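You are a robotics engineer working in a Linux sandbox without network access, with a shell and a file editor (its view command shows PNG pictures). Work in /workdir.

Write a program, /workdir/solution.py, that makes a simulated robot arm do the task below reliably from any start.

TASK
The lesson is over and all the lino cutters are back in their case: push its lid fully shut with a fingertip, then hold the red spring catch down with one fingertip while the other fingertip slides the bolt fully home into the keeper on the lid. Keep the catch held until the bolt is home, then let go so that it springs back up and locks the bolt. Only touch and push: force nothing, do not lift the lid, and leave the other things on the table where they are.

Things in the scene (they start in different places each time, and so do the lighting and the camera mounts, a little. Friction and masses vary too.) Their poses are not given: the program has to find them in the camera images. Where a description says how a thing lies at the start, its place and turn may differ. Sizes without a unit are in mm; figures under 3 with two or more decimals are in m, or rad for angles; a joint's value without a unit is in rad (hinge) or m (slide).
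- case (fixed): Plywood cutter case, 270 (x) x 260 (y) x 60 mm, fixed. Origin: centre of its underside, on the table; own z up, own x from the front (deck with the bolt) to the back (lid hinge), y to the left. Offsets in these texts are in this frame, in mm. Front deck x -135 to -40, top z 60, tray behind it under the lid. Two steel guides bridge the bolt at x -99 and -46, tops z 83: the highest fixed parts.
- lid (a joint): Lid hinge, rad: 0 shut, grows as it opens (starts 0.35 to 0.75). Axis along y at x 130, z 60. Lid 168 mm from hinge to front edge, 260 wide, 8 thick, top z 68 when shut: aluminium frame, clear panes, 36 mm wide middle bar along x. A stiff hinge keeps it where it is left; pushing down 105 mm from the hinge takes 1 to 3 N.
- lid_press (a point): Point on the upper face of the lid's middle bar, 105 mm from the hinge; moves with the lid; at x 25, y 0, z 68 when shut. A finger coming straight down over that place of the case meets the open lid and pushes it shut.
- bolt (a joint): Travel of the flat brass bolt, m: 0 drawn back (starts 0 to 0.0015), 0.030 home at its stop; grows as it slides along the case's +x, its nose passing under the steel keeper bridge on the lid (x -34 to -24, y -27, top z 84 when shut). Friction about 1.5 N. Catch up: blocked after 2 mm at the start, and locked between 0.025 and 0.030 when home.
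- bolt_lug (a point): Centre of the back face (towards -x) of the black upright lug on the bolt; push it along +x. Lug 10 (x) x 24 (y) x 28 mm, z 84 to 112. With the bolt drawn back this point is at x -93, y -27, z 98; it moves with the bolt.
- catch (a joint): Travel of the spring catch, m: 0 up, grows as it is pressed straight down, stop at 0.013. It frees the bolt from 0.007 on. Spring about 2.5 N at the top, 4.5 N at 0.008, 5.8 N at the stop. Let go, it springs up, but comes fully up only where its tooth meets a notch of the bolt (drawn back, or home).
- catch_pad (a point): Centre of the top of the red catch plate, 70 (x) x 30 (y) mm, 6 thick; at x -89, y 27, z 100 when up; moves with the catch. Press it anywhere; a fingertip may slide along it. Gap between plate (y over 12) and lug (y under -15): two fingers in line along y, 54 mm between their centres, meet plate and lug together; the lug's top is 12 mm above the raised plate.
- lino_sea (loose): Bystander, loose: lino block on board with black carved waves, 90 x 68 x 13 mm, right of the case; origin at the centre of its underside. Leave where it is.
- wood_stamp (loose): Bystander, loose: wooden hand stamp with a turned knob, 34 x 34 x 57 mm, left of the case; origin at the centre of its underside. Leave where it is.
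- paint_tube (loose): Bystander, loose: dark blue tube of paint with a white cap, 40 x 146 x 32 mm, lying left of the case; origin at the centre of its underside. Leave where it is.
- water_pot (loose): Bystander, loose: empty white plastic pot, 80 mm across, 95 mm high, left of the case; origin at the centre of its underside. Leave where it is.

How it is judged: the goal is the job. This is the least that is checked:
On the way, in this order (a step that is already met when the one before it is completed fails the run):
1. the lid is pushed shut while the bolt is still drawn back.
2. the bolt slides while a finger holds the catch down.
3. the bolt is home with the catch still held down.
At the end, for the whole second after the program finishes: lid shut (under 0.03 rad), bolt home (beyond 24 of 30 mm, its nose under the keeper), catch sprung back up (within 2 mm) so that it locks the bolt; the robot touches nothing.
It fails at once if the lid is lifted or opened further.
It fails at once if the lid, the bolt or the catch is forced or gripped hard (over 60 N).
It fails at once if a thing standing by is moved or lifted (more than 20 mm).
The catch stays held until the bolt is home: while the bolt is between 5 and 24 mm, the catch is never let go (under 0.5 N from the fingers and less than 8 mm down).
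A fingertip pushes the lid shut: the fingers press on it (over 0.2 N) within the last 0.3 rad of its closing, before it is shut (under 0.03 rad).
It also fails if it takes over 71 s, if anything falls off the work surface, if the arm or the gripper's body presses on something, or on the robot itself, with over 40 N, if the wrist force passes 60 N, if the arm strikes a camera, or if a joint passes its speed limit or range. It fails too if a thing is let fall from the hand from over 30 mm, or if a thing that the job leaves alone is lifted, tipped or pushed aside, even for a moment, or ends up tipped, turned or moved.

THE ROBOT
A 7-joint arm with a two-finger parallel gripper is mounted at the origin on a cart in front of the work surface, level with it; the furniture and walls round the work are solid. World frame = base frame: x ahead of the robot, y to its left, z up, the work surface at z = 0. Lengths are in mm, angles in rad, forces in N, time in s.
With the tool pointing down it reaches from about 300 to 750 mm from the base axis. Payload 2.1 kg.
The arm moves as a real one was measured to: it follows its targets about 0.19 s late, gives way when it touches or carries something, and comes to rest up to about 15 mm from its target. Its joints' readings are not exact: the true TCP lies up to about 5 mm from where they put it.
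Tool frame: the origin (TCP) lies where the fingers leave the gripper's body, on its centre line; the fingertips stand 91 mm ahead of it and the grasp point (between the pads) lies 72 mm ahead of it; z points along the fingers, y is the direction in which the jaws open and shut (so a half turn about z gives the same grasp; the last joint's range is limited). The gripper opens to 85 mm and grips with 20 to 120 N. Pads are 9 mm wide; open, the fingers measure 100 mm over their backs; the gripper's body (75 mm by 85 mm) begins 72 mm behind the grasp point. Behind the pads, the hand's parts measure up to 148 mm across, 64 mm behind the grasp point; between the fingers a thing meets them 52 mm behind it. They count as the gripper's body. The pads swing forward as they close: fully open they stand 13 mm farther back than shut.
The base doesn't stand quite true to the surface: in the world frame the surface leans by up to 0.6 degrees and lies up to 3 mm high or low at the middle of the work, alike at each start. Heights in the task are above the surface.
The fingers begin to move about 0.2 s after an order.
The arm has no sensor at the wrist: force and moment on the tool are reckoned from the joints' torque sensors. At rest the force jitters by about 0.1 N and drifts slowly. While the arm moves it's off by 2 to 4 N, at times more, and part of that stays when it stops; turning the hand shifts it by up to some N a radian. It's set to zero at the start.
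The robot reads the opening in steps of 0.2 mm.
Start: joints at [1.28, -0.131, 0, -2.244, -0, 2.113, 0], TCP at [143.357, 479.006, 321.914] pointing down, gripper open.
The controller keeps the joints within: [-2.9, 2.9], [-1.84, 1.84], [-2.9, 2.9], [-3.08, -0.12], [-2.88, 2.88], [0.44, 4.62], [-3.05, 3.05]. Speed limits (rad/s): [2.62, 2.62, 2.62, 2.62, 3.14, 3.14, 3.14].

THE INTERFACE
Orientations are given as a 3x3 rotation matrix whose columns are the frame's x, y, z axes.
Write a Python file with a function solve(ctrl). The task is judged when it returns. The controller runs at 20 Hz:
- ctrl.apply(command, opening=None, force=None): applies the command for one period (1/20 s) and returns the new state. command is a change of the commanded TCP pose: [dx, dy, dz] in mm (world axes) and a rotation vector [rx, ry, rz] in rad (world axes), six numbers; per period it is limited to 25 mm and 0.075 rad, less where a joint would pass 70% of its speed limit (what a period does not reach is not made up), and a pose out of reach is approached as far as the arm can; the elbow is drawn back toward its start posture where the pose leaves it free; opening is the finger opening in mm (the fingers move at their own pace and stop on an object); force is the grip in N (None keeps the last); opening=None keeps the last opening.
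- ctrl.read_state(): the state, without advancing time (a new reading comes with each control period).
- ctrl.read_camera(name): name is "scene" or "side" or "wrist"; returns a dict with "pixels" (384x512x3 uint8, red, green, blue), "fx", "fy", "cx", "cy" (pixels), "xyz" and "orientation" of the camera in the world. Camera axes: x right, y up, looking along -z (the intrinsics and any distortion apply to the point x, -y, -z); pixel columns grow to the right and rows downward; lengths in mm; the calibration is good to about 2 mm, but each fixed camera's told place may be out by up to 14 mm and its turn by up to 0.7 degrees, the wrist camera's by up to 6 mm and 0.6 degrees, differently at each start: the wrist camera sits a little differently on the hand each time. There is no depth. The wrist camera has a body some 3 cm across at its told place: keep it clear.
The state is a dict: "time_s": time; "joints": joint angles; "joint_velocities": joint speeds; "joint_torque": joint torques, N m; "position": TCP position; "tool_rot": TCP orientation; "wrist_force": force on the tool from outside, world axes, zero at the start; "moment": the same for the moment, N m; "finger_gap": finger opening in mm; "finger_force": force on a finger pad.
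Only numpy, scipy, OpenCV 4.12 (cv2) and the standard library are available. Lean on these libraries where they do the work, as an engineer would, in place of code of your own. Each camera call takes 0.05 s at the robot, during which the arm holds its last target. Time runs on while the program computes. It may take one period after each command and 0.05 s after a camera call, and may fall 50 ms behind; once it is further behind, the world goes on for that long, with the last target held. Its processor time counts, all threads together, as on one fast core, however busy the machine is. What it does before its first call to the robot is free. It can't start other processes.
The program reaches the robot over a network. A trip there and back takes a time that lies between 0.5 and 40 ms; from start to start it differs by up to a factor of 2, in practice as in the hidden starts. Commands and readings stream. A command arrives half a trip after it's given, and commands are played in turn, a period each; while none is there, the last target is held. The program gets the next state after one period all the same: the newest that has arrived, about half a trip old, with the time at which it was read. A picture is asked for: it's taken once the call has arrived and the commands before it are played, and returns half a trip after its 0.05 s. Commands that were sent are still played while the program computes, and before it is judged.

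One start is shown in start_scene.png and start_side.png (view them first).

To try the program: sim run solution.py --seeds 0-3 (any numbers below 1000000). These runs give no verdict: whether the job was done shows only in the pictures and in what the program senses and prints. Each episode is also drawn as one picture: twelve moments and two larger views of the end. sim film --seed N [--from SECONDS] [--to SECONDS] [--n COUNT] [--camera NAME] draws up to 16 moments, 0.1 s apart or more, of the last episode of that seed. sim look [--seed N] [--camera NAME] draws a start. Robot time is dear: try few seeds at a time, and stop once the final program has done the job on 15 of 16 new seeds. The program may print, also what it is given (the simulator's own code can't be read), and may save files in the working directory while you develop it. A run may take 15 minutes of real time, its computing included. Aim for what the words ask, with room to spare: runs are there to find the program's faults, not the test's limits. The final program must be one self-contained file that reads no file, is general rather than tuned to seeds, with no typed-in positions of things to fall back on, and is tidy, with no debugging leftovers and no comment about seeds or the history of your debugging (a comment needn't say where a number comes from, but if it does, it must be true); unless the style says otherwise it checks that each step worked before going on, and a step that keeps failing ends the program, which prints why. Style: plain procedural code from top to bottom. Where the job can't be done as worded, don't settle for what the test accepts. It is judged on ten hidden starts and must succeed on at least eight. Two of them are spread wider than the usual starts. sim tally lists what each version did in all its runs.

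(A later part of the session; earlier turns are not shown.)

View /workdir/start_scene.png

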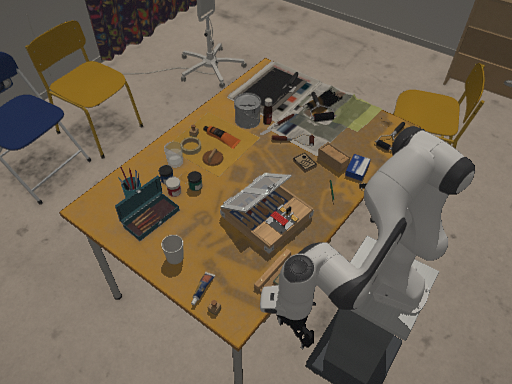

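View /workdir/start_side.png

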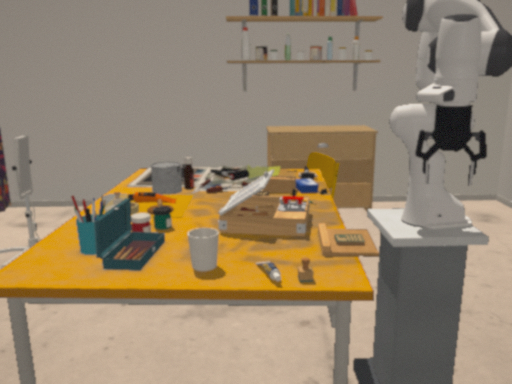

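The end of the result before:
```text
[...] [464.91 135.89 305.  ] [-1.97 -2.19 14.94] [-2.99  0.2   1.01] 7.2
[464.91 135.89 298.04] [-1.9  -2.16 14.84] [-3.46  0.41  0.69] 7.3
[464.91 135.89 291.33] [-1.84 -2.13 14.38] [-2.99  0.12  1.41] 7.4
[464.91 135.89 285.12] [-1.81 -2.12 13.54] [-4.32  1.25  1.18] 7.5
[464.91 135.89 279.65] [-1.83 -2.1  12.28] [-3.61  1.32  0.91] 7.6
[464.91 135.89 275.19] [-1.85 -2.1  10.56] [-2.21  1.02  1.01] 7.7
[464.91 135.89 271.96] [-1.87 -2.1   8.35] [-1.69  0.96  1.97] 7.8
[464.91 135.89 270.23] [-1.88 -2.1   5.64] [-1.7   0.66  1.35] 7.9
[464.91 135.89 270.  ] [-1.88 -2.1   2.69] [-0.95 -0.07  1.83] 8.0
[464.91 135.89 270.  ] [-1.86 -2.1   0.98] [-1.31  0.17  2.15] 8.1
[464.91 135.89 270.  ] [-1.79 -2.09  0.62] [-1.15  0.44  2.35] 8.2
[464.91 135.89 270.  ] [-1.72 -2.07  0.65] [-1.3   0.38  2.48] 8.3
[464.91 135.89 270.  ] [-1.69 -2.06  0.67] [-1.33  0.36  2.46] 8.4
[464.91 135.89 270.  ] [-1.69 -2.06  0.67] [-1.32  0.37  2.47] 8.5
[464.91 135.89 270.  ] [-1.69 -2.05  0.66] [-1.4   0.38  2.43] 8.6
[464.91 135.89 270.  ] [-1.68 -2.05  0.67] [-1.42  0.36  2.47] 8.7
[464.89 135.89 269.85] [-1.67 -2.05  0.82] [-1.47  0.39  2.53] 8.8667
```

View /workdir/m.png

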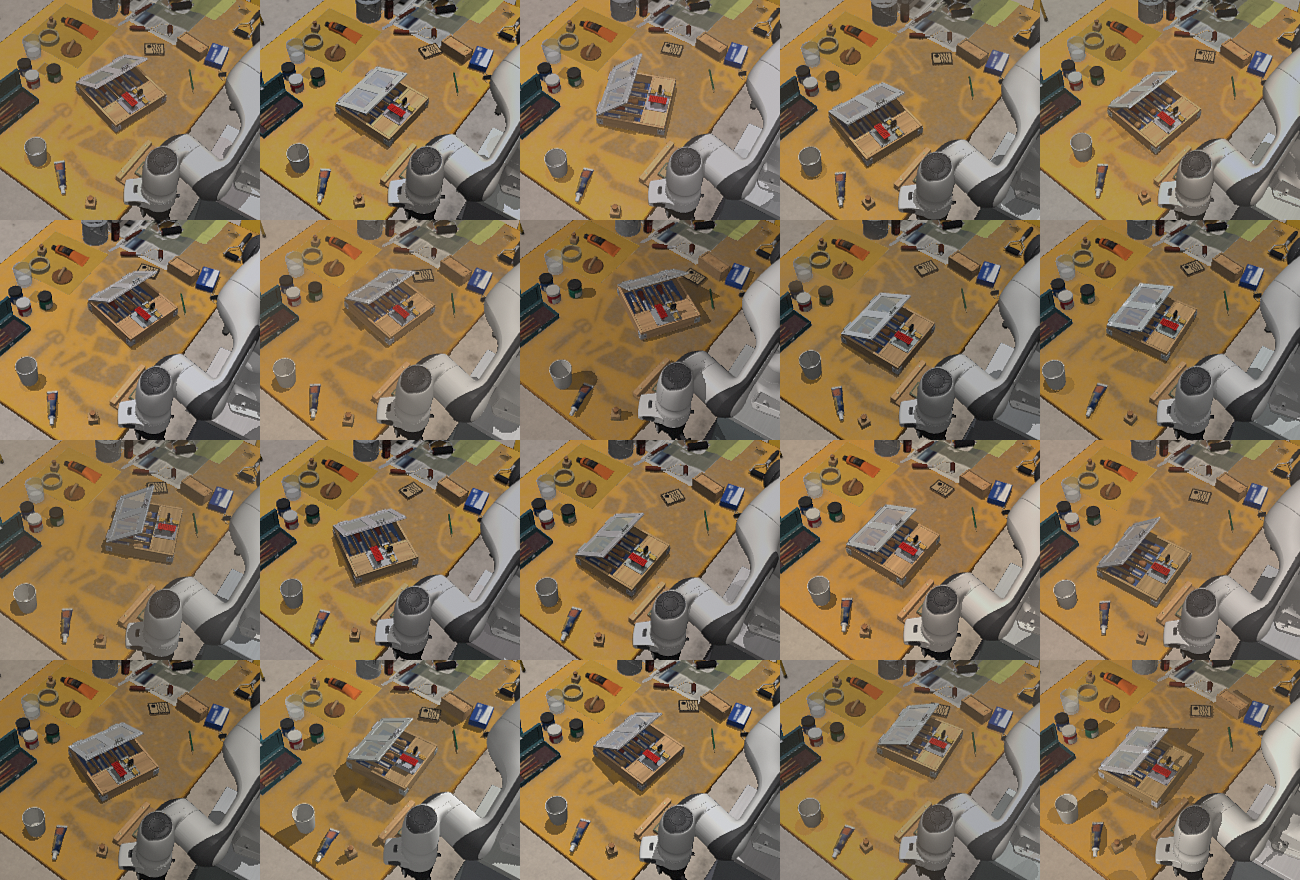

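```bash
cd /workdir; cat > solution.py <<'E'
"""Shut the cutter case and bolt it.

The wrist camera measures both the fingertips and the red catch plate, so the errors of its
mount cancel. The shut fingers push the lid down, which also gives the height of the case by
touch. Then one finger holds the catch while the other slides the bolt, and the camera checks
the result. Lengths are in mm, angles in rad, forces in N.
"""
import itertools

import cv2
import numpy as np
from scipy.optimize import least_squares
from scipy.spatial import ConvexHull
from scipy.spatial.transform import Rotation

# The case, in its own frame.
PLATE = np.array(list(itertools.product((-124., -54.), (12., 42.), (94., 100.))))
LUG = np.array(list(itertools.product((-93., -83.), (-39., -15.), (84., 112.))))
PLATE_TOP = np.array([-89., 27., 100.])
LUG_BACK_X = -93.
HINGE_X, HINGE_Z = 130., 60.
LID_THICKNESS = 8.
LID_TOP_Z = HINGE_Z + LID_THICKNESS
LID_PRESS_RADIUS = 105.
BOLT_TRAVEL = 30.

# The hand. The point that is steered lies between the tips of the shut fingers.
PAD_HALF_WIDTH = 4.5
OPEN_SETBACK = 13.
WORK_OPENING = 46.5         # puts the fingers' centres 54 mm apart
WORK_SETBACK = 2.8          # how far the tips stand back at that opening

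# Motion.
PERIOD = 0.05
LAG_PERIODS = 4
SERVO_GAIN = 0.1            # share of the tracking error that is made up per period
TRAVEL_SPEED = 200.
BUMP_FORCE = 20.
CATCH_DEPTH = 11.
SEAT_FORCE = 8.
TRIES = 3

# Fingertip places from which the camera looks: over the table, then in the case's frame.
SEARCH_PLACES = [(490., 0., 340.), (490., 160., 340.), (490., -160., 340.), (600., 0., 340.)]
HIGH_VIEW = (-65., 0., 290.)
LOW_VIEWS = [(-65., -60., 190.), (-65., 70., 190.)]


class StepFailed(Exception):
    """A step did not work; the message says why."""


# ---------------------------------------------------------------- geometry

def about_z(yaw):
    return Rotation.from_euler("z", yaw).as_matrix()


def hand_down(yaw):
    return about_z(yaw) @ np.diag([1., -1., -1.])


def turn_between(start, end):
    return Rotation.from_matrix(end @ start.T).as_rotvec()


def to_world(case, points):
    """case is (x, y, z, yaw)."""
    return np.asarray(points) @ about_z(case[3]).T + case[:3]


def to_case(case, points):
    return (np.asarray(points) - case[:3]) @ about_z(case[3])


def project(shot, cam_turn, points):
    """World points to pixels; cam_turn corrects the camera's told orientation."""
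    q = (points - shot["xyz"]) @ shot["orientation"] @ cam_turn
    return np.c_[shot["cx"] - shot["fx"] * q[:, 0] / q[:, 2],
                 shot["cy"] + shot["fy"] * q[:, 1] / q[:, 2]]


def rays(shot, cam_turn, pixels):
    d = np.c_[(pixels[:, 0] - shot["cx"]) / shot["fx"],
              (shot["cy"] - pixels[:, 1]) / shot["fy"], -np.ones(len(pixels))]
    return d @ (shot["orientation"] @ cam_turn).T


# ---------------------------------------------------------------- vision

def pad_corners(shot):
    """Pixels of the inner tip corners of the open fingers, dark against the floor."""
    value = cv2.medianBlur(shot["pixels"].max(axis=2), 3)
    dark = (value < 0.6 * np.median(value[200:290, 180:280])).astype(np.uint8)
    _, labels = cv2.connectedComponents(dark)
    hand = np.isin(labels, labels[-1][dark[-1] > 0])
    corners = []
    for left, right, inward in ((110, 228, 1), (228, 350, -1)):
        rows, cols = np.nonzero(hand[:, left:right])
        if len(rows) == 0:
            raise StepFailed("the wrist camera does not see the fingers")
        tip_cols = cols[rows <= rows.min() + 3]
        corners.append([left + inward * ((inward * tip_cols).max() + 0.5), rows.min() - 0.5])
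    return np.array(corners)


def fingertip_offset(shot, state, cam_turn):
    """The steered point in the tool frame, from a picture of the fully open fingers."""
    left, right = rays(shot, cam_turn, pad_corners(shot))
    depth = state["finger_gap"] / np.linalg.norm(left - right)
    middle = shot["xyz"] + depth * (left + right) / 2
    offset = (middle - state["position"]) @ state["tool_rot"] + [PAD_HALF_WIDTH, 0., OPEN_SETBACK]
    if np.linalg.norm(offset - [0., 0., 91.]) > 20.:
        raise StepFailed(f"the fingertips are seen at an unlikely place, {offset.round(1)}")
    return offset


def find_plate(shot):
    """The red patch that has the catch plate's size: (outline, rough case pose), or None."""
    rgb = shot["pixels"].astype(float)
    red = (rgb[..., 0] > 2.2 * rgb[..., 1:].max(axis=2)) & (rgb[..., 0] > 45)
    red = cv2.morphologyEx(red.astype(np.uint8), cv2.MORPH_OPEN, np.ones((3, 3), np.uint8))
    best, best_misfit = None, 9.
    for contour in cv2.findContours(red, cv2.RETR_EXTERNAL, cv2.CHAIN_APPROX_NONE)[0]:
        outline = contour[:, 0].astype(float)
        d = rays(shot, np.eye(3), outline)
        flat = (shot["xyz"] + d * (PLATE_TOP[2] - shot["xyz"][2]) / d[:, 2:])[:, :2]
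        flat = flat.astype(np.float32)
        centre, (a, b), degrees = cv2.minAreaRect(flat)
        misfit = np.hypot(max(a, b) - 70., min(a, b) - 30.)
        if misfit < best_misfit and cv2.contourArea(flat) > 0.8 * a * b:
            # The long side is the case's x axis, which points away from the robot.
            yaw = np.radians((degrees + (90. if a > b else 0.)) % 180. - 90.)
            origin = np.r_[centre, PLATE_TOP[2]] - about_z(yaw) @ PLATE_TOP
            best, best_misfit = (outline, np.r_[origin, yaw]), misfit
    return best


def outline_errors(views, case, cam_turn):
    """Pixel distances from the seen outlines to the plate as it would look at this pose."""
    errors = []
    for shot, outline in views:
        sides = ConvexHull(project(shot, cam_turn, to_world(case, PLATE))).equations
        errors.append((outline @ sides[:, :2].T + sides[:, 2]).max(axis=1))
    errors = np.concatenate(errors)
    return errors - errors.mean()       # the outline lies evenly a little inside the true edge


def fit_case_and_camera(views, case):
    def residuals(x):
        errors = outline_errors(views, x[:4], Rotation.from_rotvec(x[4:]).as_matrix())
        return np.r_[errors, x[4:] / 0.01]

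    fit = least_squares(residuals, np.r_[case, 0., 0., 0.], loss="soft_l1", x_scale="jac")
    if fit.fun.std() > 1.5:
        raise StepFailed("the views of the catch plate do not agree")
    return fit.x[:4], Rotation.from_rotvec(fit.x[4:]).as_matrix()


def plate_height(views, case, cam_turn):
    fit = least_squares(lambda x: outline_errors(views, x, cam_turn), case,
                        loss="soft_l1", x_scale="jac")
    return fit.x[2] + PLATE_TOP[2]


def bolt_travel(views, case, cam_turn):
    """The travel at which the black lug's silhouette covers the darkest pixels."""
    travels = np.arange(-8., BOLT_TRAVEL + 8., 0.5)
    brightness = np.zeros(len(travels))
    for shot, _ in views:
        value = shot["pixels"].max(axis=2)
        for i, travel in enumerate(travels):
            corners = project(shot, cam_turn, to_world(case, LUG + [travel, 0., 0.]))
            mask = np.zeros_like(value)
            cv2.fillConvexPoly(mask, cv2.convexHull(np.int32(corners * 16)), 1, shift=4)
            brightness[i] += cv2.mean(value, mask)[0]
    if brightness.min() > 0.6 * brightness.max():
        raise StepFailed("the bolt's lug is not seen beside the catch plate")
    return travels[brightness.argmin()]


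# ---------------------------------------------------------------- motion

def start_arm(ctrl):
    """The record of the arm: what was commanded, what is wanted and what was last read."""
    state = ctrl.read_state()
    position, rot = np.array(state["position"]), np.array(state["tool_rot"])
    offset = np.array([0., 0., 91.])
    return {"ctrl": ctrl, "state": state, "offset": offset, "opening": None,
            "sent": (position, rot), "trim": np.zeros(6),
            "goals": [(position + rot @ offset, rot)] * (LAG_PERIODS + 1)}


def set_offset(arm, offset):
    arm["goals"] = [(tip + rot @ (offset - arm["offset"]), rot) for tip, rot in arm["goals"]]
    arm["offset"] = offset


def tip_now(arm):
    return arm["state"]["position"] + arm["state"]["tool_rot"] @ arm["offset"]


def force_now(arm):
    return np.array(arm["state"]["wrist_force"])


def step(arm, tip, rot, yielding=None):
    """One period towards a fingertip pose.

    A trim slowly makes up the arm's sag and friction. It is frozen along the direction
    `yielding`, in which the arm then stays as soft as it is by itself.
    """
    due_tip, due_rot = arm["goals"][-LAG_PERIODS]
    miss = due_tip - tip_now(arm)
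    if yielding is not None:
        miss -= yielding * (miss @ yielding)
    error = np.r_[np.clip(miss, -5., 5.), turn_between(arm["state"]["tool_rot"], due_rot)]
    limit = np.array([25., 25., 25., 0.05, 0.05, 0.05])
    arm["trim"] = np.clip(arm["trim"] + SERVO_GAIN * error, -limit, limit)

    position = tip - rot @ arm["offset"] + arm["trim"][:3]
    trimmed_rot = Rotation.from_rotvec(arm["trim"][3:]).as_matrix() @ rot
    command = np.r_[position - arm["sent"][0], turn_between(arm["sent"][1], trimmed_rot)]
    arm["state"] = arm["ctrl"].apply(command, opening=arm["opening"], force=20.)
    arm["sent"] = (position, trimmed_rot)
    arm["goals"] = arm["goals"][1:] + [(tip, rot)]


def hold(arm, seconds, yielding=None):
    for _ in range(round(seconds / PERIOD)):
        step(arm, *arm["goals"][-1], yielding)


def follow(arm, path, seconds, rot=None):
    """Move smoothly along path(u), u from 0 to 1, and give up on meeting something firm."""
    start_rot = arm["goals"][-1][1]
    turn = np.zeros(3) if rot is None else turn_between(start_rot, rot)
    start_force = force_now(arm)
    for t in np.linspace(0., 1., int(seconds / PERIOD) + 2)[1:]:
        u = t * t * (3. - 2. * t)
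        step(arm, path(u), Rotation.from_rotvec(u * turn).as_matrix() @ start_rot)
        pushed = force_now(arm)
        if min(np.linalg.norm(pushed - start_force), np.linalg.norm(pushed)) > BUMP_FORCE:
            raise StepFailed(f"the hand met something firm at {tip_now(arm).round()}")


def move(arm, tip, rot=None, speed=TRAVEL_SPEED):
    start, start_rot = arm["goals"][-1]
    angle = 0. if rot is None else np.linalg.norm(turn_between(start_rot, rot))
    seconds = max(np.linalg.norm(tip - start) / speed, angle / 0.6, 0.6)
    follow(arm, lambda u: start + u * (tip - start), seconds, rot)


def settle(arm):
    """Wait until the fingers have their opening and the tips stand at their goal."""
    hold(arm, 0.4)
    for _ in range(50):
        miss = np.linalg.norm(tip_now(arm) - arm["goals"][-1][0])
        if miss < 1. and abs(arm["state"]["finger_gap"] - arm["opening"]) < 1.5:
            return
        hold(arm, PERIOD)
    if miss > 3. or abs(arm["state"]["finger_gap"] - arm["opening"]) > 1.5:
        raise StepFailed(f"the hand does not come to its place (off by {miss:.1f} mm, "
                         f"opening {arm['state']['finger_gap']:.1f} mm)")


def push_to_stop(arm, direction, speed, reach):
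    """Creep on until the tips stand still while the force builds up; False if they never do."""
    start, rot = arm["goals"][-1]
    places, forces = [], []
    for distance in np.arange(0., reach, speed * PERIOD):
        step(arm, start + distance * direction, rot, yielding=direction)
        places.append(tip_now(arm) @ direction)
        forces.append(-force_now(arm) @ direction)
        near = np.array(places) > places[-1] - 1.
        if forces[-1] - np.array(forces)[near].min() > SEAT_FORCE and near.sum() > 8:
            return True
        if forces[-1] - forces[0] > 1.5 * BUMP_FORCE:
            return True
    return False


def relax(arm, direction):
    """Take the place reached along direction as the goal, without changing the command."""
    shift = direction * ((tip_now(arm) - arm["goals"][-1][0]) @ direction)
    arm["goals"] = [(arm["goals"][-1][0] + shift, arm["goals"][-1][1])] * len(arm["goals"])
    arm["trim"][:3] -= shift


# ---------------------------------------------------------------- steps of the job

def look_for_plate(arm):
    """(picture, outline, rough case pose), or None."""
    hold(arm, 0.7)
    shot = arm["ctrl"].read_camera("wrist")
    found = find_plate(shot)
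    return None if found is None else (shot, *found)


def search_case(arm):
    for place in SEARCH_PLACES:
        move(arm, np.array(place), hand_down(0.))
        found = look_for_plate(arm)
        if found is not None:
            return found[2]
    raise StepFailed("the red catch plate is not in sight")


def take_views(arm, case, places):
    views = []
    for place in places:
        move(arm, to_world(case, place), hand_down(case[3]), speed=130.)
        for _ in range(TRIES):
            found = look_for_plate(arm)
            if found is not None:
                break
        else:
            raise StepFailed("the catch plate is not seen from close by")
        views.append(found[:2])
    return views


def lid_point(case, angle):
    """lid_press in the world, with the lid at this angle."""
    c, s = np.cos(angle), np.sin(angle)
    return to_world(case, [HINGE_X - LID_PRESS_RADIUS * c + LID_THICKNESS * s, 0.,
                           HINGE_Z + LID_PRESS_RADIUS * s + LID_THICKNESS * c])


def shut_lid(arm, case):
    """Push the lid shut along its arc; returns how far above its seen height it was felt."""
    up = np.array([0., 0., 1.])
    first_angle, last_angle, clear_z = 0.9, 0.1, case[2] + 235.
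    move(arm, np.r_[tip_now(arm)[:2], clear_z])
    move(arm, np.r_[lid_point(case, first_angle)[:2], clear_z], hand_down(case[3]), speed=130.)
    move(arm, lid_point(case, first_angle) + 10. * up, speed=70.)
    settle(arm)
    follow(arm, lambda u: lid_point(case, first_angle + u * (last_angle - first_angle))
           + 10. * (1. - u) * up, 3.)
    for _ in range(TRIES):
        stopped = push_to_stop(arm, -up, speed=10., reach=45.)
        height = to_case(case, tip_now(arm))[2] - LID_TOP_Z
        relax(arm, up)
        move(arm, tip_now(arm) + 12. * up)
        if stopped and abs(height) < 6.:
            move(arm, to_world(case, [HINGE_X - LID_PRESS_RADIUS, 0., 140.]), speed=80.)
            return height
    raise StepFailed(f"the lid does not come to rest on the case ({height:+.1f} mm off)")


def slide_bolt(arm, case, travel):
    """Hold the catch with the left finger and push the lug home with the right one."""
    ahead, up = about_z(case[3])[:, 0], np.array([0., 0., 1.])
    touch_x = LUG_BACK_X - PAD_HALF_WIDTH
    start_x = touch_x + travel - 12.
    top_z = PLATE_TOP[2] - WORK_SETBACK
    arm["opening"] = WORK_OPENING
    move(arm, to_world(case, [start_x, 0., top_z + 35.]), speed=110.)
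    settle(arm)
    move(arm, to_world(case, [start_x, 0., top_z + 6.]), speed=40.)
    settle(arm)

    free_force = force_now(arm)[2]
    move(arm, to_world(case, [start_x, 0., top_z - CATCH_DEPTH]), speed=15.)
    hold(arm, 0.8)
    depth = top_z - to_case(case, tip_now(arm))[2]
    spring = force_now(arm)[2] - free_force
    print(f"catch held {depth:.1f} mm down with {spring:.1f} N")
    if depth < 8.5 or spring < 1.5:
        raise StepFailed("the catch does not go down under the finger")

    for _ in range(TRIES):
        stopped = push_to_stop(arm, ahead, speed=10., reach=70.)
        pushed = to_case(case, tip_now(arm))[0] - touch_x
        if stopped and pushed > BOLT_TRAVEL - 5.:
            break
    else:
        raise StepFailed(f"the bolt stops after {pushed:.1f} mm")
    print(f"bolt at its stop after {pushed:.1f} mm")

    # Come off the lug first, so that the finger does not drag on it when it lets the catch go.
    relax(arm, ahead)
    move(arm, arm["goals"][-1][0] - 3. * ahead)
    hold(arm, 0.5)
    move(arm, arm["goals"][-1][0] + 50. * up, speed=40.)


def do_job(arm):
    finger_state = arm["state"]
    finger_shot = arm["ctrl"].read_camera("wrist")

    arm["opening"] = 0.
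    case = search_case(arm)
    views = take_views(arm, case, [HIGH_VIEW] + LOW_VIEWS)
    case, cam_turn = fit_case_and_camera(views, case)
    set_offset(arm, fingertip_offset(finger_shot, finger_state, cam_turn))
    catch_up = plate_height(views[1:], case, cam_turn)
    travel = bolt_travel(views[1:], case, cam_turn)
    print(f"case at {case[:3].round(1)}, turned {case[3]:.3f} rad; bolt at {travel:.1f} mm; "
          f"fingertips at {arm['offset'].round(1)}")
    if travel > 6.:
        raise StepFailed("the bolt is not drawn back, so the lid cannot be shut")

    height = shut_lid(arm, case)
    print(f"lid shut, felt {height:+.1f} mm from its seen height")
    felt_case = case + [0., 0., height, 0.]

    for _ in range(2):
        slide_bolt(arm, felt_case, travel)
        arm["opening"] = 0.
        views = take_views(arm, case, LOW_VIEWS)
        travel = bolt_travel(views, case, cam_turn)
        catch_down = catch_up - plate_height(views, case, cam_turn)
        print(f"seen: bolt at {travel:.1f} mm, catch {catch_down:.1f} mm down")
        if travel > BOLT_TRAVEL - 4. and catch_down < 3.:
            return
    raise StepFailed("the bolt is not locked home")


def solve(ctrl):
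    arm = start_arm(ctrl)
    try:
        do_job(arm)
        print("done: the case is shut and locked")
    except StepFailed as reason:
        print(f"stopped: {reason}")
        tip, rot = tip_now(arm), arm["goals"][-1][1]
        for rise in np.linspace(0., 60., 30):
            step(arm, tip + [0., 0., rise], rot)
E
cat > wrap.txt <<'E'

import pickle, time, sys
_solve=solve
_step=step
LOG=[];PICS=[]
def step(arm,tip,rot,yielding=None):
    _step(arm,tip,rot,yielding)
    LOG.append((sys._getframe(1).f_code.co_name,arm["state"],tip.copy(),tip_now(arm),arm["trim"].copy()))
_fit=fit_case_and_camera
INFO={}
def fit_case_and_camera(v,c):
    r=_fit(v,c);INFO["fit"]=r;print("camturn",Rotation.from_matrix(r[1]).as_rotvec(degrees=True).round(2));return r
class P:
    def __init__(s,c):s.c=c;s.apply=c.apply;s.read_state=c.read_state
    def read_camera(s,n):
        r=s.c.read_camera(n);PICS.append(r);return r
def solve(ctrl):
    try:_solve(P(ctrl))
    finally:
        k=int(INFO["fit"][0][0]) if INFO else 0
        f="/workdir/d/r_%d_%d.pkl"%(k,time.time()%1e5);print(f)
        pickle.dump((LOG,PICS,INFO),open(f,"wb"))
E
cat solution.py wrap.txt > dev.py; sim run dev.py --seeds 0-1
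```

```text
seed 0: ran (40.83 s)
  peaks (forces smoothed over 0.04 s; joint_speed as a share of its limit): {'wrist_N': 16.79, 'joint_speed': 0.26}
  printed:
    camturn [ 0.6  -1.9  -1.93]
    case at [ 574.4 -112.7   -1.1], turned -0.272 rad; bolt at 1.5 mm; fingertips at [ 2.1 -7.6 88.8]
    lid shut, felt +2.6 mm from its seen height
    catch held 10.4 mm down with 3.2 N
    bolt at its stop after 27.2 mm
    seen: bolt at 30.0 mm, catch 0.0 mm down
    done: the case is shut and locked
    /workdir/d/r_574_18490.pkl
seed 1: ran (41.63 s)
  peaks (forces smoothed over 0.04 s; joint_speed as a share of its limit): {'wrist_N': 16.59, 'joint_speed': 0.23}
  printed:
    camturn [ 0.9  -1.44 -1.7 ]
    case at [570.8 141.4  -2. ], turned -0.073 rad; bolt at 0.0 mm; fingertips at [ 0.5 -0.8 90.5]
    lid shut, felt +2.1 mm from its seen height
    catch held 10.3 mm down with 4.5 N
    bolt at its stop after 27.0 mm
    seen: bolt at 29.5 mm, catch 0.6 mm down
    done: the case is shut and locked
    /workdir/d/r_570_18490.pkl
seed 0 drawn, picture: /workdir/pics/film_5_0.png
seed 1 drawn, picture: /workdir/pics/film_5_1.png
2 run
```

View /workdir/pics/film_5_0.png

```bash
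cd /workdir; cat > pl.py <<'E'
import pickle,sys,numpy as np
from solution import *
np.set_printoptions(precision=1,suppress=True,linewidth=170,floatmode='fixed')
L,P,I=pickle.load(open(sys.argv[1],'rb'));case=I['fit'][0];a,b,k=map(float,sys.argv[2:5])
for n,s,g,t,tr in L[::int(k)]:
    if a<s['time_s']<b:print('%.2f'%s['time_s'],n[:4],to_case(case,g),to_case(case,t),s['wrist_force']@about_z(case[3]),np.degrees(turn_between(hand_down(case[3]),s['tool_rot'])@about_z(case[3])),s['finger_gap'].__round__(1))
E
python3 pl.py d/r_574_18490.pkl 15 38 3
```

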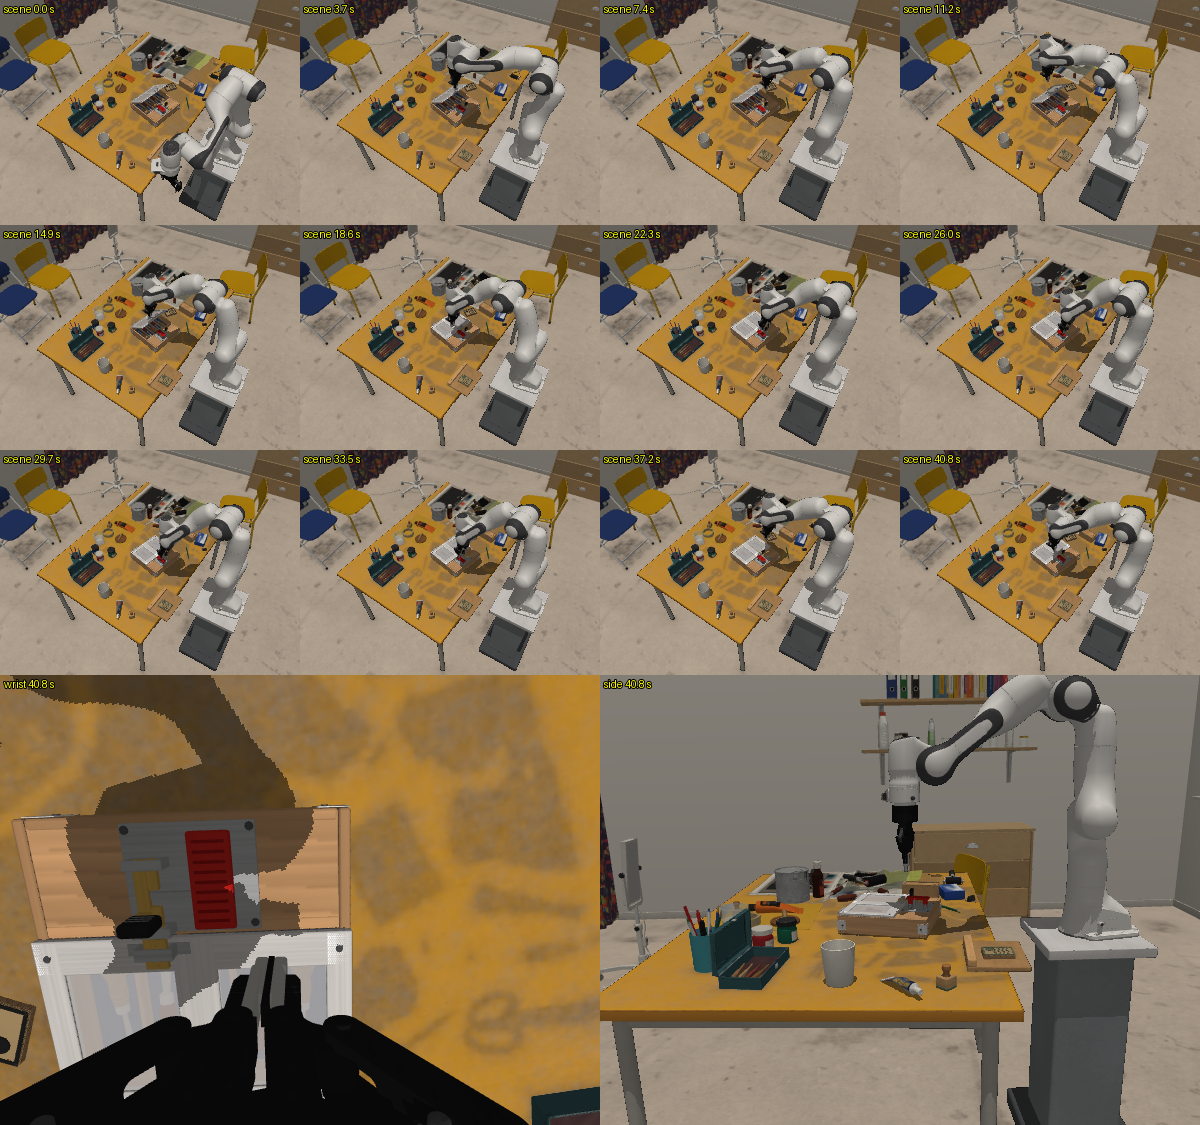

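```text
15.05 foll [ 41.1  -0.0 121.4] [ 47.9   0.4 132.0] [ 4.1 -3.8  1.6] [ 0.3 -0.5  0.1] -0.0
15.20 foll [ 38.0   0.0 115.3] [ 43.1   0.5 125.4] [ 3.5 -4.2  2.4] [ 0.3 -0.4  0.1] -0.0
15.35 foll [ 35.2   0.0 109.2] [ 38.3   0.6 117.6] [ 4.4 -3.9  0.6] [ 0.3 -0.2  0.1] -0.0
15.50 foll [ 32.8  -0.0 103.3] [ 34.6   0.6 110.8] [ 4.1 -4.1  0.2] [ 0.3 -0.3  0.2] -0.0
15.65 foll [30.9  0.0 97.6] [ 31.5   0.5 105.2] [ 6.1 -3.5 -0.5] [ 0.3 -0.3  0.2] -0.0
15.80 foll [29.3  0.0 92.4] [ 28.3   0.2 100.3] [ 5.7 -2.3 -0.7] [ 0.3 -0.2  0.2] -0.0
15.95 foll [28.1 -0.0 87.7] [25.4 -0.3 96.1] [ 4.3 -1.6 -0.1] [ 0.2 -0.2  0.2] -0.0
16.10 foll [27.3  0.0 83.9] [23.6 -0.6 91.8] [ 4.1 -1.2  0.1] [ 0.2 -0.1  0.2] -0.0
16.25 foll [26.7  0.0 81.0] [22.5 -0.5 86.9] [ 3.4 -1.9  1.3] [0.1 0.0 0.1] -0.0
16.40 foll [26.4  0.0 79.1] [21.7 -0.5 82.0] [ 1.8 -2.5  1.0] [0.1 0.3 0.1] -0.0
16.55 foll [26.3  0.0 78.4] [21.2 -0.5 78.2] [ 2.8 -1.4  0.5] [0.0 0.4 0.0] -0.0
16.70 push [26.3  0.0 77.4] [21.0 -0.4 76.3] [ 1.7 -1.4  0.3] [-0.0  0.5  0.0] -0.0
16.85 push [26.3  0.0 75.9] [21.0 -0.4 75.6] [ 1.4 -1.4  0.3] [-0.0  0.5 -0.0] -0.0
17.00 push [26.3  0.0 74.4] [21.4 -0.5 74.5] [ 1.9 -2.5  0.3] [-0.0  0.4 -0.0] -0.0
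17.15 push [26.3  0.0 72.9] [22.0 -0.6 72.8] [ 1.4 -2.3  0.9] [-0.1  0.3  0.0] -0.0
17.30 push [26.3  0.0 71.4] [22.6 -0.6 71.0] [ 1.5 -2.6  0.4] [-0.1  0.2  0.0] -0.0
17.45 push [26.3  0.0 69.9] [22.8 -0.6 70.7] [-0.0 -3.5  2.8] [-0.1  0.2  0.0] -0.0
17.60 push [26.3  0.0 68.4] [22.8 -0.6 70.7] [-0.2 -3.6  2.8] [-0.1  0.2  0.0] -0.0
17.75 push [26.3  0.0 66.9] [22.8 -0.6 70.7] [-0.7 -3.6  3.8] [-0.1  0.2  0.0] -0.0
17.90 push [26.3  0.0 65.4] [22.9 -0.6 70.7] [-1.6 -3.6  4.8] [-0.1  0.2  0.0] -0.0
18.05 push [26.3  0.0 63.9] [22.9 -0.6 70.7] [-2.3 -3.6  6.1] [-0.1  0.2  0.0] -0.0
18.20 push [26.3  0.0 62.4] [22.9 -0.6 70.6] [-3.1 -3.6  7.1] [-0.1  0.2  0.0] 0.0
18.35 push [26.3  0.0 60.9] [22.9 -0.6 70.6] [-3.9 -3.9  8.2] [-0.1  0.2  0.0] 0.0
18.50 foll [26.1 -0.0 71.5] [23.0 -0.6 70.6] [-4.7 -4.0  9.3] [-0.1  0.2  0.0] 0.0
18.65 foll [25.1 -0.2 75.1] [23.0 -0.6 70.6] [-5.1 -4.0  8.7] [-0.1  0.2  0.0] 0.0
18.80 foll [23.8 -0.5 79.5] [23.1 -0.6 70.7] [-5.6 -4.1  7.8] [-0.1  0.2  0.0] 0.0
18.95 foll [23.0 -0.6 82.4] [23.2 -0.6 70.8] [-5.8 -4.1  6.6] [-0.1  0.2  0.0] 0.0
19.10 foll [23.0 -0.6 85.4] [27.2 -0.3 71.6] [ 3.4 -3.2 -0.8] [-0.1 -0.4  0.0] 0.0
19.25 foll [23.5 -0.5 97.5] [32.9  0.1 73.2] [ 3.0 -2.0 -1.7] [-0.0 -0.9  0.0] 0.0
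19.40 foll [ 24.1  -0.3 114.2] [39.0  0.6 78.5] [ 2.2 -3.8 -3.0] [ 0.0 -1.6  0.0] 0.0
19.55 foll [ 24.6  -0.1 129.9] [42.8  1.4 89.6] [ 3.9 -1.5 -1.6] [ 0.1 -1.8  0.1] 0.0
19.70 foll [ 25.0  -0.0 139.3] [ 42.7   2.2 107.5] [ 3.4 -2.6  0.5] [ 0.1 -1.5  0.1] 0.0
19.85 foll [ 22.6  -0.0 139.9] [ 40.8   2.9 124.2] [ 3.1 -3.1 -0.1] [ 0.1 -1.1  0.1] 0.0
20.00 foll [ 11.2  -0.0 139.5] [ 37.7   3.3 131.4] [ 3.2 -2.3  0.4] [ 0.2 -0.8  0.0] 4.7
20.15 foll [ -7.1  -0.0 138.7] [ 31.4   3.3 131.0] [ 4.0 -1.7  0.3] [ 0.1 -0.3 -0.0] 27.1
20.30 foll [-29.6   0.0 137.9] [ 14.8   3.2 128.6] [ 3.9 -3.0 -0.9] [ 0.1  0.7 -0.1] 46.2
20.45 foll [-53.4   0.0 136.9] [ -9.0   3.3 129.3] [ 5.2 -3.4 -2.2] [ 0.1  1.7 -0.1] 46.4
20.60 foll [-75.9   0.0 136.1] [-33.9   3.6 131.8] [ 5.0 -2.2 -0.8] [ 0.2  1.8 -0.1] 46.4
20.75 foll [-94.2   0.0 135.4] [-58.6   3.6 133.7] [ 3.5 -2.4  0.3] [ 0.1  1.5 -0.1] 46.4
20.90 foll [-105.6    0.0  134.9] [-81.1   3.3 134.9] [ 2.0 -3.5 -1.5] [ 0.1  1.0 -0.1] 46.4
21.05 hold [-108.0    0.0  134.8] [-98.1   2.6 135.8] [ 2.1 -3.3 -1.1] [ 0.0  0.5 -0.1] 46.4
21.20 hold [-108.0    0.0  134.8] [-107.1    1.9  136.6] [ 2.2 -3.1  0.3] [-0.0  0.1 -0.0] 46.4
21.35 hold [-108.0    0.0  134.8] [-110.1    1.6  136.7] [ 2.3 -2.6  0.8] [-0.0 -0.2 -0.0] 46.4
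21.50 hold [-108.0    0.0  134.8] [-110.7    1.5  136.0] [ 2.6 -1.9  0.3] [-0.0 -0.2 -0.0] 46.4
21.65 hold [-108.0    0.0  134.8] [-110.8    1.5  135.8] [ 2.6 -1.9  0.1] [-0.0 -0.2 -0.0] 46.4
21.80 hold [-108.0    0.0  134.8] [-110.8    1.5  135.8] [ 2.7 -1.8  0.1] [-0.0 -0.2 -0.0] 46.4
21.95 hold [-108.0    0.0  134.8] [-110.8    1.5  135.8] [ 2.6 -1.9  0.2] [-0.0 -0.2 -0.0] 46.4
22.10 hold [-108.0    0.0  134.8] [-110.8    1.5  135.8] [ 2.6 -1.9  0.2] [-0.0 -0.2 -0.0] 46.4
22.25 hold [-108.0    0.0  134.8] [-110.8    1.5  135.8] [ 2.6 -1.9  0.2] [-0.0 -0.2 -0.0] 46.4
22.40 hold [-108.0    0.0  134.8] [-110.8    1.5  135.8] [ 2.6 -1.8  0.2] [-0.0 -0.2 -0.0] 46.4
22.55 hold [-108.0    0.0  134.8] [-110.8    1.5  135.8] [ 2.6 -1.8  0.1] [-0.0 -0.2 -0.0] 46.4
22.70 hold [-108.0    0.0  134.8] [-110.8    1.5  135.8] [ 2.6 -1.8  0.1] [-0.0 -0.2 -0.0] 46.4
22.85 hold [-108.0    0.0  134.8] [-110.8    1.5  135.8] [ 2.6 -1.8  0.2] [-0.0 -0.2 -0.0] 46.4
23.00 hold [-108.0    0.0  134.8] [-110.8    1.3  135.7] [ 2.7 -2.2  0.5] [-0.0 -0.2 -0.1] 46.4
23.15 hold [-108.0    0.0  134.8] [-110.7    0.9  135.3] [ 2.8 -2.4  0.2] [-0.0 -0.2 -0.1] 46.4
23.30 hold [-108.0    0.0  134.8] [-110.0    0.7  135.0] [ 2.2 -2.1  0.3] [ 0.0 -0.2 -0.1] 46.4
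23.45 hold [-108.0    0.0  134.8] [-109.0    0.6  134.8] [ 2.0 -2.1  0.2] [ 0.0 -0.2 -0.2] 46.4
23.60 foll [-108.0    0.0  133.4] [-108.3    0.5  134.6] [ 2.4 -2.5  0.0] [ 0.0 -0.1 -0.2] 46.4
23.75 foll [-108.0    0.0  127.3] [-108.2    0.4  133.9] [ 2.1 -2.8  0.2] [-0.0 -0.1 -0.2] 46.4
23.90 foll [-108.0    0.0  118.9] [-108.3    0.3  130.7] [ 2.4 -2.9 -0.3] [-0.0  0.1 -0.2] 46.4
24.05 foll [-108.0    0.0  110.9] [-107.0    0.3  124.1] [ 3.3 -2.7 -2.0] [-0.0  0.1 -0.2] 46.4
24.20 foll [-108.0    0.0  106.2] [-105.4    0.3  114.8] [ 4.2 -3.4 -0.9] [-0.1  0.2 -0.2] 46.4
24.35 hold [-108.0    0.0  105.8] [-104.8    0.3  106.2] [ 5.3 -4.1 -0.6] [-0.1  0.3 -0.2] 46.4
24.50 hold [-108.0    0.0  105.8] [-104.9    0.3  102.1] [ 3.6 -4.3 -0.2] [-0.1  0.4 -0.2] 46.4
24.65 hold [-108.0    0.0  105.8] [-104.8    0.3  101.8] [ 3.3 -3.8  0.5] [-0.1  0.3 -0.2] 46.4
24.80 hold [-108.0    0.0  105.8] [-104.5    0.3  101.9] [ 2.9 -3.6  0.3] [-0.1  0.3 -0.2] 46.4
24.95 hold [-108.0    0.0  105.8] [-104.5    0.3  101.8] [ 3.0 -3.8  0.3] [-0.1  0.2 -0.2] 46.4
25.10 hold [-108.0    0.0  105.8] [-104.6    0.3  101.7] [ 3.0 -3.8  0.1] [-0.1  0.2 -0.2] 46.4
25.25 hold [-108.0    0.0  105.8] [-105.0    0.3  102.1] [ 3.1 -4.0 -0.2] [-0.1  0.2 -0.2] 46.4
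25.40 hold [-108.0    0.0  105.8] [-105.6    0.2  103.2] [ 3.6 -3.8 -0.3] [-0.1  0.1 -0.2] 46.4
25.55 hold [-108.0    0.0  105.8] [-106.2    0.2  104.5] [ 3.1 -3.9  0.1] [-0.0 -0.0 -0.1] 46.4
25.70 hold [-108.0    0.0  105.8] [-106.9    0.1  105.5] [ 3.4 -3.9  0.5] [-0.0 -0.1 -0.1] 46.4
25.85 foll [-108.0    0.0  105.5] [-107.5    0.1  106.0] [ 3.2 -3.8  0.6] [-0.0 -0.1 -0.0] 46.4
26.00 foll [-108.0    0.0  103.8] [-108.0    0.0  105.9] [ 3.4 -3.8  1.2] [-0.0 -0.1  0.0] 46.4
26.15 foll [-108.0    0.0  101.1] [-108.9   -0.1  105.2] [ 3.6 -4.0  1.1] [-0.0 -0.0  0.0] 46.4
26.30 foll [-108.0    0.0   97.9] [-109.8   -0.2  104.1] [ 3.4 -4.1  0.3] [-0.0 -0.0  0.0] 46.4
26.45 foll [-108.0    0.0   94.6] [-110.6   -0.3  102.5] [ 3.1 -4.7  0.6] [-0.0 -0.1  0.0] 46.4
26.60 foll [-108.0    0.0   91.7] [-111.3   -0.4  100.4] [ 2.6 -5.3  0.5] [-0.0 -0.3  0.0] 46.4
26.75 foll [-108.0    0.0   89.6] [-111.4   -0.4   97.5] [ 2.0 -5.0  2.3] [-0.0 -0.3  0.0] 46.4
26.90 foll [-108.0    0.0   88.8] [-111.4   -0.4   95.3] [ 1.4 -5.2  2.9] [-0.0 -0.2  0.1] 46.4
27.05 hold [-108.0    0.0   88.8] [-111.4   -0.4   93.3] [ 1.5 -4.1  3.0] [-0.0 -0.1  0.1] 46.4
27.20 hold [-108.0    0.0   88.8] [-111.3   -0.4   91.9] [ 1.4 -3.5  3.3] [-0.0 -0.1  0.1] 46.4
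27.35 hold [-108.0    0.0   88.8] [-111.3   -0.4   90.9] [ 1.7 -3.2  3.1] [-0.0 -0.1  0.1] 46.4
27.50 hold [-108.0    0.0   88.8] [-111.3   -0.4   90.1] [ 1.6 -2.7  3.7] [-0.0 -0.1  0.1] 46.4
27.65 hold [-108.0    0.0   88.8] [-111.3   -0.4   89.6] [ 1.1 -2.6  3.8] [-0.0 -0.0  0.1] 46.4
27.80 push [-107.5    0.0   88.8] [-111.3   -0.4   89.1] [ 0.4 -3.0  4.0] [-0.0  0.0  0.1] 46.4
27.95 push [-106.0    0.0   88.8] [-111.2   -0.4   88.6] [-0.4 -2.9  4.2] [-0.0  0.1  0.1] 46.4
28.10 push [-104.5    0.0   88.8] [-111.1   -0.3   88.1] [-1.2 -2.7  4.5] [-0.0  0.1  0.1] 46.4
28.25 push [-103.0    0.0   88.8] [-111.0   -0.3   87.5] [-2.2 -2.7  4.2] [-0.1  0.2  0.1] 46.4
28.40 push [-101.5    0.0   88.8] [-110.9   -0.3   87.0] [-2.7 -2.5  4.8] [-0.1  0.2  0.2] 46.4
28.55 push [-100.0    0.0   88.8] [-109.9   -0.2   87.2] [-2.0 -4.6  4.3] [-0.1  0.2  0.2] 46.4
28.70 push [-98.5   0.0  88.8] [-107.8   -0.1   87.9] [-1.4 -3.4  3.9] [-0.0  0.0  0.2] 46.4
28.85 push [-97.0   0.0  88.8] [-105.8    0.1   88.4] [-2.0 -2.6  3.4] [-0.0 -0.1  0.2] 46.4
29.00 push [-95.5   0.0  88.8] [-103.9    0.2   88.6] [-1.8 -3.3  4.0] [-0.0 -0.2  0.1] 46.4
29.15 push [-94.0   0.0  88.8] [-102.1    0.2   88.6] [-1.8 -3.8  3.9] [-0.0 -0.2  0.1] 46.4
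29.30 push [-92.5   0.0  88.8] [-100.3    0.3   88.6] [-1.7 -3.7  3.6] [-0.0 -0.3  0.1] 46.4
29.45 push [-91.0   0.0  88.8] [-99.0   0.3  88.4] [-3.2 -3.6  4.9] [-0.0 -0.3  0.1] 46.4
29.60 push [-89.5   0.0  88.8] [-98.3   0.3  88.5] [-3.7 -3.7  4.1] [-0.0 -0.3  0.1] 46.4
29.75 push [-88.0   0.0  88.8] [-97.2   0.3  88.5] [-3.2 -3.1  3.9] [-0.0 -0.3  0.1] 46.4
29.90 push [-86.5   0.0  88.8] [-95.9   0.3  88.5] [-3.9 -2.6  3.9] [-0.0 -0.3  0.1] 46.4
30.05 push [-85.0   0.0  88.8] [-94.6   0.3  88.5] [-3.3 -2.9  4.2] [-0.0 -0.1  0.1] 46.4
30.20 push [-83.5   0.0  88.8] [-93.3   0.3  88.6] [-3.4 -2.4  4.4] [-0.0 -0.1  0.1] 46.4
30.35 push [-82.0   0.0  88.8] [-91.9   0.2  88.6] [-2.9 -2.3  4.2] [-0.0 -0.0  0.0] 46.4
30.50 push [-80.5   0.0  88.8] [-90.4   0.2  88.6] [-2.5 -2.2  4.3] [-0.0  0.0  0.0] 46.4
30.65 push [-79.0   0.0  88.8] [-89.0   0.2  88.6] [-2.7 -2.3  4.4] [-0.0  0.0  0.0] 46.4
30.80 push [-77.5   0.0  88.8] [-87.5   0.2  88.6] [-2.7 -2.2  5.0] [-0.0  0.0  0.0] 46.4
30.95 push [-76.0   0.0  88.8] [-86.1   0.2  88.6] [-3.0 -2.4  5.5] [-0.0  0.0 -0.0] 46.4
31.10 push [-74.5   0.0  88.8] [-84.6   0.2  88.6] [-3.0 -2.5  5.4] [-0.0  0.0 -0.0] 46.4
31.25 push [-73.0   0.0  88.8] [-83.1   0.2  88.7] [-2.2 -2.3  4.8] [-0.0  0.0 -0.0] 46.4
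31.40 push [-71.5   0.0  88.8] [-81.6   0.2  88.7] [-2.1 -2.3  4.8] [-0.0  0.0 -0.0] 46.4
31.55 push [-70.0   0.0  88.8] [-80.2   0.2  88.7] [-2.7 -2.4  4.8] [-0.0  0.0 -0.1] 46.4
31.70 push [-68.5   0.0  88.8] [-78.7   0.2  88.7] [-2.5 -2.3  4.9] [-0.0  0.0 -0.1] 46.4
31.85 push [-67.0   0.0  88.8] [-77.2   0.2  88.7] [-2.3 -2.3  5.1] [-0.0  0.0 -0.1] 46.4
32.00 push [-65.5   0.0  88.8] [-75.7   0.2  88.7] [-2.2 -2.1  4.9] [-0.0  0.0 -0.1] 46.4
32.15 push [-64.0   0.0  88.8] [-74.2   0.2  88.7] [-2.3 -2.3  5.1] [-0.0  0.0 -0.1] 46.4
32.30 push [-62.5   0.0  88.8] [-72.8   0.2  88.8] [-2.4 -2.0  5.2] [-0.0  0.0 -0.1] 46.4
32.45 push [-61.0   0.0  88.8] [-71.3   0.2  88.8] [-2.8 -1.7  4.6] [-0.0  0.0 -0.0] 46.4
32.60 push [-59.5   0.0  88.8] [-70.7   0.2  88.8] [-3.7 -2.3  4.9] [-0.1  0.1 -0.0] 46.4
32.75 push [-58.0  -0.0  88.8] [-70.7   0.1  88.8] [-4.5 -2.1  5.6] [-0.1  0.3 -0.0] 46.4
32.90 push [-56.5   0.0  88.8] [-70.6   0.1  88.8] [-5.7 -2.2  6.1] [-0.1  0.4 -0.0] 46.4
33.05 push [-55.0   0.0  88.8] [-70.6   0.1  88.8] [-6.5 -2.0  6.7] [-0.1  0.5 -0.0] 46.4
33.20 push [-53.5   0.0  88.8] [-70.6   0.1  88.8] [-7.2 -2.0  7.0] [-0.1  0.6 -0.0] 46.4
33.35 push [-52.0   0.0  88.8] [-70.5   0.1  88.8] [-7.8 -1.8  7.3] [-0.1  0.6 -0.0] 46.4
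33.50 push [-50.5   0.0  88.8] [-70.5   0.1  88.8] [-8.7 -1.7  7.7] [-0.1  0.6 -0.0] 46.4
33.65 push [-49.0   0.0  88.8] [-70.4   0.1  88.8] [-9.4 -1.7  7.9] [-0.1  0.6 -0.0] 46.4
33.80 push [-47.5  -0.0  88.8] [-70.4   0.1  88.8] [-10.2  -1.6   8.2] [-0.1  0.7 -0.0] 46.4
33.95 push [-46.0   0.0  88.8] [-70.3   0.1  88.8] [-11.0  -1.7   8.6] [-0.1  0.7 -0.0] 46.4
34.10 foll [-70.8   0.0  88.8] [-70.3   0.0  88.8] [-11.4  -1.3   8.8] [-0.1  0.7 -0.0] 46.4
34.25 foll [-71.8   0.0  88.8] [-70.3   0.0  88.8] [-11.4  -1.3   8.8] [-0.1  0.7 -0.0] 46.4
34.40 foll [-72.9   0.0  88.8] [-70.3   0.0  88.8] [-11.3  -1.3   8.8] [-0.1  0.7 -0.0] 46.4
34.55 foll [-73.3   0.0  88.8] [-70.4   0.0  88.8] [-10.9  -1.3   9.1] [-0.1  0.7 -0.0] 46.4
34.70 hold [-73.3   0.0  88.8] [-70.4   0.0  88.8] [-10.5  -1.2   9.3] [-0.1  0.7 -0.0] 46.4
34.85 hold [-73.3   0.0  88.8] [-70.4   0.0  88.8] [-10.2  -1.3   9.5] [-0.1  0.7 -0.0] 46.4
35.00 hold [-73.3   0.0  88.8] [-70.5   0.0  88.7] [-9.9 -1.2  9.6] [-0.1  0.7 -0.0] 46.4
35.15 foll [-73.3   0.0  89.7] [-70.5   0.0  88.7] [-9.6 -1.2  9.7] [-0.1  0.7 -0.0] 46.4
35.30 foll [-73.3   0.0  94.0] [-70.5   0.0  88.7] [-9.6 -1.2  9.5] [-0.1  0.7 -0.0] 46.4
35.45 foll [-73.3   0.0 100.9] [-70.4   0.0  88.9] [-8.6 -1.2  5.9] [-0.1  0.7 -0.0] 46.4
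35.60 foll [-73.3   0.0 109.3] [-70.4   0.0  89.3] [-7.5 -1.6  1.3] [-0.1  0.6 -0.0] 46.4
35.75 foll [-73.3   0.0 118.3] [-70.2   0.0  90.1] [-7.2 -2.1 -1.7] [-0.1  0.5  0.0] 46.4
35.90 foll [-73.3   0.0 126.7] [-69.5  -0.3  95.3] [-6.4 -3.1 -0.4] [-0.1  0.3 -0.0] 46.4
36.05 foll [-73.3   0.0 133.6] [-66.8  -1.5 106.3] [-2.1 -3.1 -1.6] [-0.0 -0.5 -0.2] 46.4
36.20 foll [-73.3   0.0 137.9] [-61.2  -2.4 118.5] [ 4.1 -2.5  0.2] [ 0.1 -1.6 -0.2] 46.4
36.35 foll [-73.2  -1.0 139.7] [-52.2  -2.5 133.7] [ 2.4 -3.0 -1.1] [ 0.2 -3.0 -0.1] 46.4
36.50 foll [-71.5 -13.5 150.4] [-53.2  -2.7 140.4] [ 1.9 -2.3 -1.9] [ 0.1 -2.7  0.0] 46.4
36.65 foll [-68.7 -33.5 167.4] [-55.9  -8.7 146.4] [ 0.8 -1.9 -1.9] [ 0.0 -1.7  0.1] 26.8
36.80 foll [-66.1 -51.9 183.1] [-55.7 -26.0 159.9] [ 2.8 -2.7 -0.7] [-0.1 -0.9  0.1] 4.3
36.95 foll [-65.0 -60.0 190.0] [-54.1 -48.3 178.6] [ 3.7 -2.1 -0.4] [-0.1 -0.6 -0.1] 0.0
37.10 hold [-65.0 -60.0 190.0] [-53.8 -63.5 192.9] [ 3.5 -3.9 -0.3] [-0.0 -0.5 -0.2] 0.0
37.25 hold [-65.0 -60.0 190.0] [-55.4 -65.8 196.6] [ 4.1 -3.9  0.2] [-0.0 -0.3 -0.2] 0.0
37.40 hold [-65.0 -60.0 190.0] [-56.6 -65.6 196.3] [ 4.4 -4.4  0.1] [-0.0 -0.1 -0.1] 0.0
37.55 hold [-65.0 -60.0 190.0] [-57.5 -64.8 195.6] [ 4.7 -4.7  0.3] [-0.0  0.1 -0.1] 0.0
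37.76 foll [-65.0 -59.1 190.0] [-60.1 -63.1 193.0] [ 4.1 -5.7  1.0] [0.0 0.4 0.1] 0.0
37.91 foll [-65.0 -47.6 190.0] [-61.7 -61.6 191.3] [ 3.7 -5.5  0.9] [0.0 0.6 0.3] 0.0
```

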